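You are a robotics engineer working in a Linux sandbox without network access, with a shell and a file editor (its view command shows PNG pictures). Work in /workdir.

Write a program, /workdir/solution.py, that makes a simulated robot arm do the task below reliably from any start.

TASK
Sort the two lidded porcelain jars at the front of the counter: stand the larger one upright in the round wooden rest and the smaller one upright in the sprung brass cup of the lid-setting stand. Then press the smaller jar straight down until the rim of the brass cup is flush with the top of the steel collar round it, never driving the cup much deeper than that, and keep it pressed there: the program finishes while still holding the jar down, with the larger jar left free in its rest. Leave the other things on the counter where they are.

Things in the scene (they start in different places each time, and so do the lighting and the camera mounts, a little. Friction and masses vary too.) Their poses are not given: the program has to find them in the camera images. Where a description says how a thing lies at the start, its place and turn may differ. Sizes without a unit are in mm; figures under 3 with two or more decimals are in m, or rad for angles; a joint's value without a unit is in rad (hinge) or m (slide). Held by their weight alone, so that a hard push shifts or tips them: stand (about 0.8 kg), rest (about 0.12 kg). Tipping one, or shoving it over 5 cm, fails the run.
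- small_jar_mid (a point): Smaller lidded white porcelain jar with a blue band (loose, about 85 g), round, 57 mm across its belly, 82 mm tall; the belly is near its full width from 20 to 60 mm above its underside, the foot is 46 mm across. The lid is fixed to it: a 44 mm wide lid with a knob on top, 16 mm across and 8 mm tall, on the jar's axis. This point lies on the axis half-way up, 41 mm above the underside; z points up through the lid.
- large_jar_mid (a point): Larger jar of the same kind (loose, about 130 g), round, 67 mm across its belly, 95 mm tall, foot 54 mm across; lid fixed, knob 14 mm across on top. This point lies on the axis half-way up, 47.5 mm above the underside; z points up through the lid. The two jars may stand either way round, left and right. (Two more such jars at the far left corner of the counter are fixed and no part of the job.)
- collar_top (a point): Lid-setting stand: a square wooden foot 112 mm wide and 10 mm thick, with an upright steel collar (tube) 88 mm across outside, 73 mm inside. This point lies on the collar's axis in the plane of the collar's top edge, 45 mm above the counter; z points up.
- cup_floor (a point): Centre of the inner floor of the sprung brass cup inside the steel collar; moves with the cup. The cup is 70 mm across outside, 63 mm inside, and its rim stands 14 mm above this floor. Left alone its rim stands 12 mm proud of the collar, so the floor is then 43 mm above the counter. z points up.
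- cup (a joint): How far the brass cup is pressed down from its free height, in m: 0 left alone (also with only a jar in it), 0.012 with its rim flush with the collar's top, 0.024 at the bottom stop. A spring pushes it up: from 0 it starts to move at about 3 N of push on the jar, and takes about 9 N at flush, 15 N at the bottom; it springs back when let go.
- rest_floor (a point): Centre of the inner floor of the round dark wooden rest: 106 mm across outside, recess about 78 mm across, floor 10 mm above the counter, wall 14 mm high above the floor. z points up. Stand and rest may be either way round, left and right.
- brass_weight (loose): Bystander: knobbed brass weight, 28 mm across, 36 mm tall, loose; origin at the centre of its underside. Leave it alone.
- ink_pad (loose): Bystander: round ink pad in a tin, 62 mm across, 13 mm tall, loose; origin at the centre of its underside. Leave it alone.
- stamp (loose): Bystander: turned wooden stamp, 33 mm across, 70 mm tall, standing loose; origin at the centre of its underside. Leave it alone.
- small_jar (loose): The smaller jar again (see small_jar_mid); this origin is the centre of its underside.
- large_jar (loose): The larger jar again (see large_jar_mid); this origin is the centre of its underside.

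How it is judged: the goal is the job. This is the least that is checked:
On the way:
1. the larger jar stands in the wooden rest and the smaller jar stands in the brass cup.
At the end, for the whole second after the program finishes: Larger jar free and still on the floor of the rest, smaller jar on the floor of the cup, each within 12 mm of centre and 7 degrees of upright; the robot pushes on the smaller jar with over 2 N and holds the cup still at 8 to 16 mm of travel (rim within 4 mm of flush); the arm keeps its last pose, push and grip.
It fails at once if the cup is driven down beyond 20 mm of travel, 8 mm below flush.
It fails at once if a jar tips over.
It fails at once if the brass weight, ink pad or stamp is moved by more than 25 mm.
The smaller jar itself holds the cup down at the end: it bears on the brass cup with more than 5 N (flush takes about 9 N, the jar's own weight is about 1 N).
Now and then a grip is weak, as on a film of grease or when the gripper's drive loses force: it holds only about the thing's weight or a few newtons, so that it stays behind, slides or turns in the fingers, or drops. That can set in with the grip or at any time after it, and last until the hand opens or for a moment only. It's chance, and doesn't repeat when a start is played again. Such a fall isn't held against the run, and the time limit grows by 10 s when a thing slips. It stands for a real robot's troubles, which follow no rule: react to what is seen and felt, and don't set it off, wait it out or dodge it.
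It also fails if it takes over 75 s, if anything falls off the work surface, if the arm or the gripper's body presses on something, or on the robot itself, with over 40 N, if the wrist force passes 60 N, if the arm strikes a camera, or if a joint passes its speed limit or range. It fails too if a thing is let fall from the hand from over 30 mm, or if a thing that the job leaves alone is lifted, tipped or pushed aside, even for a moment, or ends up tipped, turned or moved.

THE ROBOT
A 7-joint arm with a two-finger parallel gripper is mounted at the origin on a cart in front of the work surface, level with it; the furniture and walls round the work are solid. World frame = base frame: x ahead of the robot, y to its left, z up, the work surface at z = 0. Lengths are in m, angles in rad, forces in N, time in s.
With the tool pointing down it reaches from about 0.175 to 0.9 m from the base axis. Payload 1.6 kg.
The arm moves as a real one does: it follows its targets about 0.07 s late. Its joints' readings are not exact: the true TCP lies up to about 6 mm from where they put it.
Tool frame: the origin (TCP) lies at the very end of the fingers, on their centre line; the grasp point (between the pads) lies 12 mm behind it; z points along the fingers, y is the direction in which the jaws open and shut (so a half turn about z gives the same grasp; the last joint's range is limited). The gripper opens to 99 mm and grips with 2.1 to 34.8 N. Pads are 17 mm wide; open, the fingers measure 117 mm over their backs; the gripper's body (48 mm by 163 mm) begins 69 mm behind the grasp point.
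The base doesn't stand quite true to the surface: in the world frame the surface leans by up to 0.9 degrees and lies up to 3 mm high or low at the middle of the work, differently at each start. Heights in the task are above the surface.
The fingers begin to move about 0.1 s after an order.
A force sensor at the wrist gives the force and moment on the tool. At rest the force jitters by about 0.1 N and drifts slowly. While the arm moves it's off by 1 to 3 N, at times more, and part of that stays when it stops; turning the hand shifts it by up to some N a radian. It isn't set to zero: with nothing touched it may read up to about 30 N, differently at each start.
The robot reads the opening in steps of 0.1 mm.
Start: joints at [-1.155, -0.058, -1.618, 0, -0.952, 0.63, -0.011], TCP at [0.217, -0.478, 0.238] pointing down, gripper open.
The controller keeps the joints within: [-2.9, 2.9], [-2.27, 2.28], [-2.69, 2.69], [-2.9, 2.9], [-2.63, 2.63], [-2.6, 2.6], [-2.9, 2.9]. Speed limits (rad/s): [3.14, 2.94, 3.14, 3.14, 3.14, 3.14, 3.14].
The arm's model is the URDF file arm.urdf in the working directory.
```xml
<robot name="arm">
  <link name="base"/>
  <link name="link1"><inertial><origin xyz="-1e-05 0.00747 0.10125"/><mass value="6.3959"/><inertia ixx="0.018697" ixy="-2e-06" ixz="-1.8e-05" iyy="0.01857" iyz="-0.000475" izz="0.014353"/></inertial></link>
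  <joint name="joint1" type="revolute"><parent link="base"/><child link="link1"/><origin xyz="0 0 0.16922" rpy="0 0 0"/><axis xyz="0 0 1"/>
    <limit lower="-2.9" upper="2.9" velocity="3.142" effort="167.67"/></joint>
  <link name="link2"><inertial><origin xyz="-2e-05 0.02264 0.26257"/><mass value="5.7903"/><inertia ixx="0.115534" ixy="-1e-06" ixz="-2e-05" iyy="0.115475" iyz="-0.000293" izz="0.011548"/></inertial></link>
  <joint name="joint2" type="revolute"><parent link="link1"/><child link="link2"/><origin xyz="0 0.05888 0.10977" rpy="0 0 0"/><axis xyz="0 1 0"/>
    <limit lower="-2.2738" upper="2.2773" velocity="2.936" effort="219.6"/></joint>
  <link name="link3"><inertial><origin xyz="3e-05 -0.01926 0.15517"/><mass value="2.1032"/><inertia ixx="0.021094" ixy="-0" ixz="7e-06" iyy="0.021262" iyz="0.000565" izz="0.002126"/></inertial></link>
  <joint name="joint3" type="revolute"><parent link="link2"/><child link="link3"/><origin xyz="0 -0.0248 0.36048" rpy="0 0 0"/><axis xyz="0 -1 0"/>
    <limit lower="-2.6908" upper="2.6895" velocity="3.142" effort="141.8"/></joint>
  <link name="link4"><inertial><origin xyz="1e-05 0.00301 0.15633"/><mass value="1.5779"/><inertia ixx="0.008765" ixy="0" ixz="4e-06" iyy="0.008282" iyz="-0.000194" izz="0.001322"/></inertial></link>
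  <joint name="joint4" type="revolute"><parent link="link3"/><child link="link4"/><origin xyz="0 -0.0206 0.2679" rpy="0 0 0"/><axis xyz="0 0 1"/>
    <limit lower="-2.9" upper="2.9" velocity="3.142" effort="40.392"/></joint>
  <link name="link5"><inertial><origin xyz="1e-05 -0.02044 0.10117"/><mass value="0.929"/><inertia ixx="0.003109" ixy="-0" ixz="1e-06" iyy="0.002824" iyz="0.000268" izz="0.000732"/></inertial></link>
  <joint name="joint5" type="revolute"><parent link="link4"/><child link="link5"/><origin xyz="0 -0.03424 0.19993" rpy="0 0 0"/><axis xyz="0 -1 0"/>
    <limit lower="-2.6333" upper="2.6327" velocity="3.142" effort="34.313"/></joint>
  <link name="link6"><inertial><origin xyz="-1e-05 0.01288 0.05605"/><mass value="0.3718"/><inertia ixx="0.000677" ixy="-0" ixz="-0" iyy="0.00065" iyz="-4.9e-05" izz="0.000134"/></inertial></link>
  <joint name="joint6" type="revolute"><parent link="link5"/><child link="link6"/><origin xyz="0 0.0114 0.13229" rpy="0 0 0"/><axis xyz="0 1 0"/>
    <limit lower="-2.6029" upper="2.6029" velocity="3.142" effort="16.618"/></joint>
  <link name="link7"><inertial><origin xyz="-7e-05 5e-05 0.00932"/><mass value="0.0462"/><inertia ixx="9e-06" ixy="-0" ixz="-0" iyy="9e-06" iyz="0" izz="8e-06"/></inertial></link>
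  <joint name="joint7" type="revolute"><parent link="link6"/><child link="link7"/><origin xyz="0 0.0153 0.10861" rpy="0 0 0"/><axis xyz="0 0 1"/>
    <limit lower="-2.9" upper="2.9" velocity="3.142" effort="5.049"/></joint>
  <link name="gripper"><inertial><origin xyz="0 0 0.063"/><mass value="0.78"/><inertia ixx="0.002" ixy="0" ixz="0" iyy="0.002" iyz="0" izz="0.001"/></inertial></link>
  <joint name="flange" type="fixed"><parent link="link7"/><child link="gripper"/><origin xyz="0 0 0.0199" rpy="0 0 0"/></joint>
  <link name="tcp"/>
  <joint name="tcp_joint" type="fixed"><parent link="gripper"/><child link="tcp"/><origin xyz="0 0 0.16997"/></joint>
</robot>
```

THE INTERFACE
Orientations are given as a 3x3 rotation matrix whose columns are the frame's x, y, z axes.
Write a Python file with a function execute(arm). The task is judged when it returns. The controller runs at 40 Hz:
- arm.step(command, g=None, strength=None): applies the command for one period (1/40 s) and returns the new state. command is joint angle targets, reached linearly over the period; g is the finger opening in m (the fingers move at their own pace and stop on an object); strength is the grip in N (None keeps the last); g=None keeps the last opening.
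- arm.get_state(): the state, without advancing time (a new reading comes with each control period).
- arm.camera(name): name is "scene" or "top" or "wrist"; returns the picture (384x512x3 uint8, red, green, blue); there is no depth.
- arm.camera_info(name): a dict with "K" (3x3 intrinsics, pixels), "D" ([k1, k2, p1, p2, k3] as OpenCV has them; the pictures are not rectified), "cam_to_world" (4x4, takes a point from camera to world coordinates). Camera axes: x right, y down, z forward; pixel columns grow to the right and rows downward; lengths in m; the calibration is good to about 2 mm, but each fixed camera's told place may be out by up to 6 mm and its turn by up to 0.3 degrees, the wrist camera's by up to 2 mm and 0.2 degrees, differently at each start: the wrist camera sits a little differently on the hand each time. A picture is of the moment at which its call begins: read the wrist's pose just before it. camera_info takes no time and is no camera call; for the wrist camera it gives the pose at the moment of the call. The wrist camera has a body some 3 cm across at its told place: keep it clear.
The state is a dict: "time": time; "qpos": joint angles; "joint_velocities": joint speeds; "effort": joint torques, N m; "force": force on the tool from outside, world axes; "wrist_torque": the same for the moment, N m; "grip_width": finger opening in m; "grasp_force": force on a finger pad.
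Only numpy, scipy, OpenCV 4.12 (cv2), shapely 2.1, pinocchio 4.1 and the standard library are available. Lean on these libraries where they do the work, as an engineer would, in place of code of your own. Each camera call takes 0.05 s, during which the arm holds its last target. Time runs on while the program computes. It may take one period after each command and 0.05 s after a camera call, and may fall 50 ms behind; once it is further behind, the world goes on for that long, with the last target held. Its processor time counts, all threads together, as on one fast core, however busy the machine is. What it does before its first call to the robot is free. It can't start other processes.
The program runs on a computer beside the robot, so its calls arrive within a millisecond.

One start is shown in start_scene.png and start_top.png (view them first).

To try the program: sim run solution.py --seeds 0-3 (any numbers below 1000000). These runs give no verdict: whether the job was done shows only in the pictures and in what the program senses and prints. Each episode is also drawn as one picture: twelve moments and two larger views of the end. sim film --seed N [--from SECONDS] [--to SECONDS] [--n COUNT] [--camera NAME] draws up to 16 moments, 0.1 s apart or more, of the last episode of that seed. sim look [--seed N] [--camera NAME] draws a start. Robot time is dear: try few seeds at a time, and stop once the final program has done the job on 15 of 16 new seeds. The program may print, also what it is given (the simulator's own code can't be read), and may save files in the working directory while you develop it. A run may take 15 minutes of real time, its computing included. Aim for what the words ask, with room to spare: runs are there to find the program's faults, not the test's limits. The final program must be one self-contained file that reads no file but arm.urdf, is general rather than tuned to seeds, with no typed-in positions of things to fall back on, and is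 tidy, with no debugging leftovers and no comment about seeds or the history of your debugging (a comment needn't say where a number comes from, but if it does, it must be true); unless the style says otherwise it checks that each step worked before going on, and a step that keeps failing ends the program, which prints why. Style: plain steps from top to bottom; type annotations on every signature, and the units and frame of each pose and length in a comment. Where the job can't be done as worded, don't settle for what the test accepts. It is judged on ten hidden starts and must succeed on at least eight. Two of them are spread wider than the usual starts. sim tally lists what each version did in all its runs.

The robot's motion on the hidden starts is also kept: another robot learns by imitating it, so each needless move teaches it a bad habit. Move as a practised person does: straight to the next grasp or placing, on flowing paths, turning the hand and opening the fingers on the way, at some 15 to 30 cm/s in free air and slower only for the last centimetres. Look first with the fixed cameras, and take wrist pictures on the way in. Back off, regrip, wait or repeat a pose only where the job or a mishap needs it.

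View /workdir/start_scene.png

View /workdir/start_top.png

```bash
cd /workdir; ls -la; sim --help; nproc; python3 -V; sim tally
```

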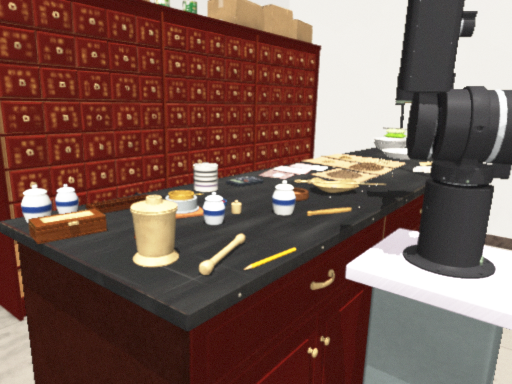

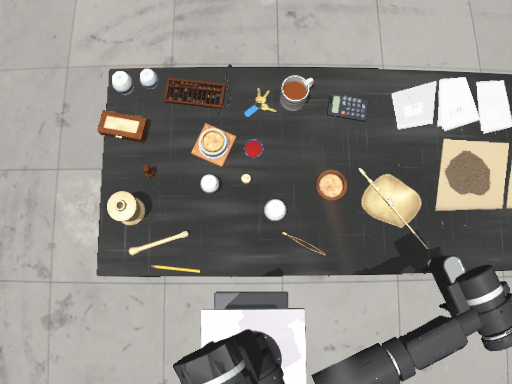

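```text
total 588
drwxr-xr-x  3 agent agent   4096 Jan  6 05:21 .
drwxr-xr-x 23 root  root    4096 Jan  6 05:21 ..
-rw-r--r--  1 agent agent   3472 Jan  1  1970 arm.urdf
drwxr-xr-x  2 agent agent   4096 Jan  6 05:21 pics
-rw-r--r--  1 agent agent 318408 Jan  1  1970 start_scene.png
-rw-r--r--  1 agent agent 262871 Jan  1  1970 start_top.png
usage: sim [-h] {run,look,film,tally} ...

positional arguments:
  {run,look,film,tally}

options:
  -h, --help            show this help message and exit
4
Python 3.13.15
no runs yet
```

```bash
cd /workdir; for c in run look film; do sim $c --help; done; ls pics; for s in 0 1 2 3 4 5; do sim look --seed $s --camera top; done; ls pics; python3 -c "import cv2,pinocchio,scipy;print(cv2.__version__)"; python3 -c "import matplotlib"
```

```text
usage: sim run [-h] [--seeds SEEDS] [--film] program

positional arguments:
  program

options:
  -h, --help     show this help message and exit
  --seeds SEEDS
  --film
usage: sim look [-h] [--seed SEED] [--camera CAMERA]

options:
  -h, --help       show this help message and exit
  --seed SEED
  --camera CAMERA
usage: sim film [-h] [--seed SEED] [--from START] [--to STOP] [--n N]
                [--camera CAMERA]

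options:
  -h, --help       show this help message and exit
  --seed SEED
  --from START
  --to STOP
  --n N
  --camera CAMERA
picture: /workdir/pics/look_1.png
picture: /workdir/pics/look_2.png
picture: /workdir/pics/look_3.png
picture: /workdir/pics/look_4.png
picture: /workdir/pics/look_5.png
picture: /workdir/pics/look_6.png
look_1.png
look_2.png
look_3.png
look_4.png
look_5.png
look_6.png
4.12.0
Traceback (most recent call last):
  File "<string>", line 1, in <module>
    import matplotlib
ModuleNotFoundError: No module named 'matplotlib'
```

```bash
cd /workdir; python3 -c "
import cv2,numpy as np
ims=[cv2.imread(f'pics/look_{i}.png') for i in range(1,7)]
print(ims[0].shape)
cv2.imwrite('m.png',np.vstack([np.hstack(ims[:3]),np.hstack(ims[3:])]))"
```

View /workdir/m.png

```text
(384, 512, 3)
```

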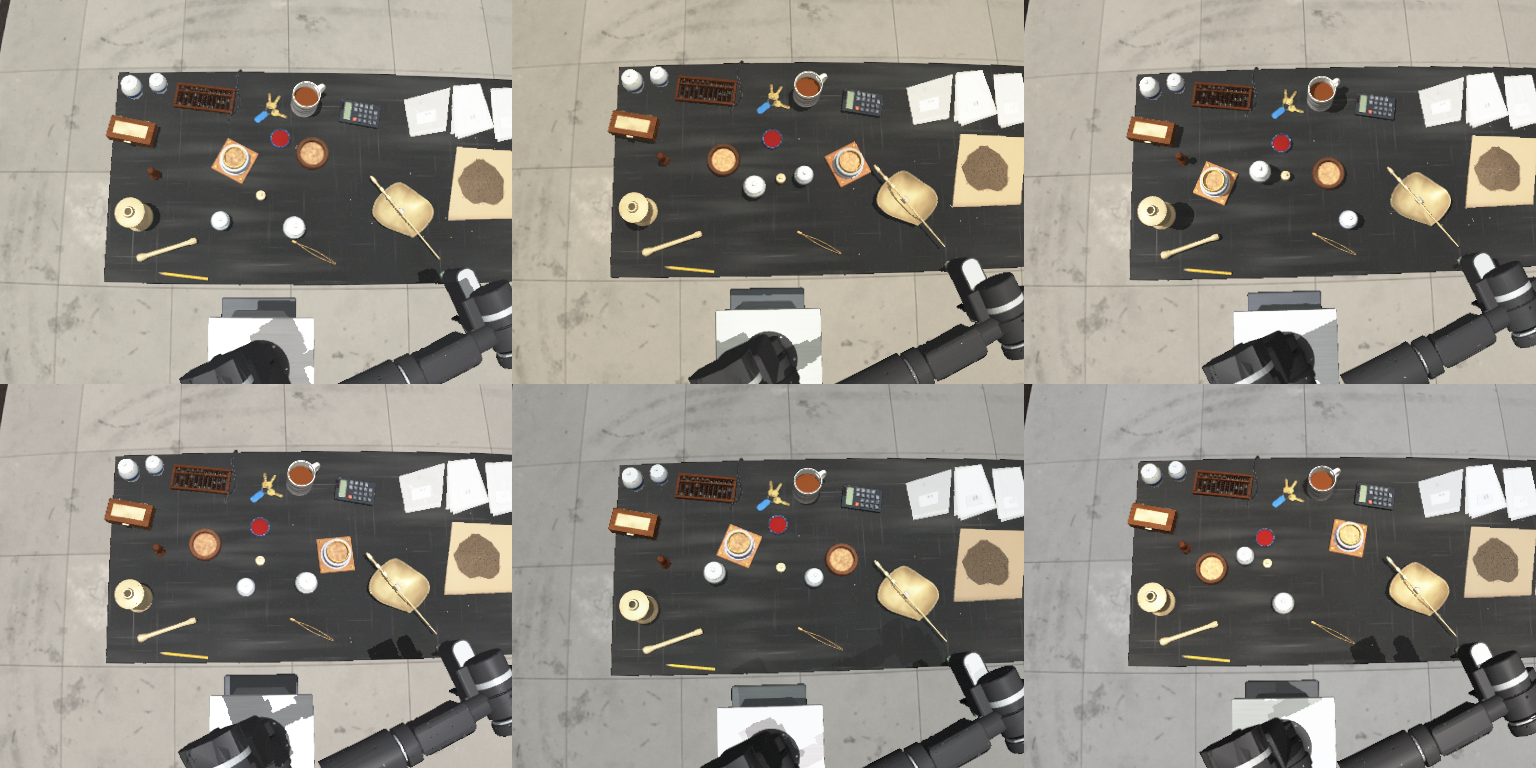

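```bash
cd /workdir; mkdir -p d; cat > probe.py <<'E'
import numpy as np, cv2, pickle, pinocchio as pin, time
M=pin.buildModelFromUrdf('arm.urdf');D=M.createData();T=M.getFrameId('tcp')
def fk(q):
    pin.framesForwardKinematics(M,D,q);return D.oMf[T].copy()
def ik(p,R,q):
    q=q.copy()
    for i in range(60):
        X=fk(q);e=np.r_[p-X.translation,pin.log3(R@X.rotation.T)]
        J=pin.computeFrameJacobian(M,D,q,T,pin.LOCAL_WORLD_ALIGNED)
        q+=J.T@np.linalg.solve(J@J.T+1e-5*np.eye(6),e)
        if np.abs(e).max()<1e-6:break
    return q
def execute(arm):
    s=arm.get_state();print(s);q=np.array(s['qpos']);X=fk(q);print(X)
    L=[]
    def snap(n):
        st=arm.get_state();i=arm.camera_info(n);L.append((n,i,arm.camera(n),st))
    for n in('top','scene','wrist'):snap(n);print(n,L[-1][1])
    print(np.linalg.inv(X.homogeneous)@np.array(L[-1][1]['cam_to_world']))
    p0=X.translation;R0=X.rotation;a0=0
    log=[]
    for p,a,n in[([.45,-.12,.25],1.15,80),([.45,.1,.2],1.15,50),([.5,.1,.13],1.15,30)]:
        p=np.array(p)
        for k in range(1,n+9):
            u=min(1,k/n);u=u*u*(3-2*u)
            q=ik(p0+(p-p0)*u,pin.exp3(np.array([0,0,a0+(a-a0)*u]))@R0,q);log.append((q,arm.step(q)))
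        p0=p;a0=a;snap('wrist');print(q)
    snap('top');snap('scene')
    pickle.dump((L,log),open('d/probe.pkl','wb'))
E
sim run probe.py --seeds 0
```

```text
seed 0: ran (6.3 s)
  peaks (forces smoothed over 0.04 s; joint_speed as a share of its limit): {'wrist_N': 0.7, 'joint_speed': 0.23}
  printed:
    {'time': 0.0, 'qpos': array([-1.15529938e+00, -5.75910330e-02, -1.61771606e+00,  6.31587803e-05,
           -9.51950300e-01,  6.29806610e-01, -1.12976137e-02]), 'joint_velocities': array([-3.36208009e-03, -1.40212626e-03, -1.67515388e-03, -1.80481339e-05,
           -1.06776424e-04,  3.89258470e-03,  5.99309553e-06]), 'effort': array([-1.01119793e-01, -2.02603229e+01,  2.23463488e+01, -5.53493688e-01,
            1.48251363e+00,  3.77202359e-03,  5.09250246e-03]), 'force': array([  6.01364069,  11.75198392, -19.69693293]), 'wrist_torque': array([ 0.41790904, -0.39585081, -0.11013093]), 'grasp_force': 0.0, 'grip_width': 0.09911199999999999}
      R =
       -0.413956     0.910297 -5.89882e-05
        0.910297     0.413956  0.000290167
     0.000288556  6.64194e-05           -1
      p = 0.217313 -0.47779 0.238453
    
    top {'K': array([[436.62078005,   0.        , 256.10520612],
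           [  0.        , 436.62078005, 192.71211203],
           [  0.        ,   0.        ,   1.        ]]), 'D': array([-0.13413284,  0.        ,  0.        ,  0.        ,  0.        ]), 'cam_to_world': array([[ 0.00258858, -0.98347327,  0.18103487,  0.28924094],
           [-0.99997879, -0.00146382,  0.00634628,  0.00781274],
           [-0.0059764 , -0.18104746, -0.9834562 ,  1.35589184],
           [ 0.        ,  0.        ,  0.        ,  1.        ]])}
    scene {'K': array([[391.4325124 ,   0.        , 251.12050729],
           [  0.        , 391.4325124 , 197.12781857],
           [  0.        ,   0.        ,   1.        ]]), 'D': array([0.0175299, 0.       , 0.       , 0.       , 0.       ]), 'cam_to_world': array([[-0.79362134, -0.11350735,  0.59773009, -0.16083385],
           [-0.60764509,  0.19718707, -0.76934043,  0.82658274],
           [-0.03053885, -0.97377273, -0.22546405,  0.30404089],
           [ 0.        ,  0.        ,  0.        ,  1.        ]])}
    wrist {'K': array([[306.58781208,   0.        , 254.51051021],
           [  0.        , 306.58781208, 192.6108368 ],
           [  0.        ,   0.        ,   1.        ]]), 'D': array([-0.0724969,  0.       ,  0.       ,  0.       ,  0.       ]), 'cam_to_world': array([[-9.10339423e-01, -4.00217345e-01, -1.05395504e-01,
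             2.62554406e-01],
           [-4.13862238e-01,  8.80588404e-01,  2.30829181e-01,
            -5.32019379e-01],
           [ 4.28216675e-04,  2.53752122e-01, -9.67269185e-01,
             3.87935756e-01],
           [ 0.00000000e+00,  0.00000000e+00,  0.00000000e+00,
             1.00000000e+00]])}
    [[ 1.02713271e-04  9.67342439e-01  2.53473065e-01 -6.80500776e-02]
     [-9.99999872e-01  2.24728297e-04 -4.52418723e-04  1.87445587e-02]
     [-4.94606402e-04 -2.53472986e-01  9.67342339e-01 -1.49501566e-01]
     [ 0.00000000e+00  0.00000000e+00  0.00000000e+00  1.00000000e+00]]
    [-2.73343157e-01 -2.14769428e-01 -1.73011642e+00 -1.57414096e-05
     -1.01895117e+00  6.07590172e-01 -2.79342952e-01]
    [ 2.05674338e-01 -2.07712180e-01 -1.82069833e+00  1.22442731e-04
     -9.89232895e-01  5.39643260e-01  1.99670270e-01]
    [ 1.85653622e-01 -2.79586382e-02 -1.80068569e+00  1.19330598e-04
     -8.83639597e-01  4.85498054e-01  1.79630784e-01]
seed 0 drawn, picture: /workdir/pics/film_1_0.png
1 run
```

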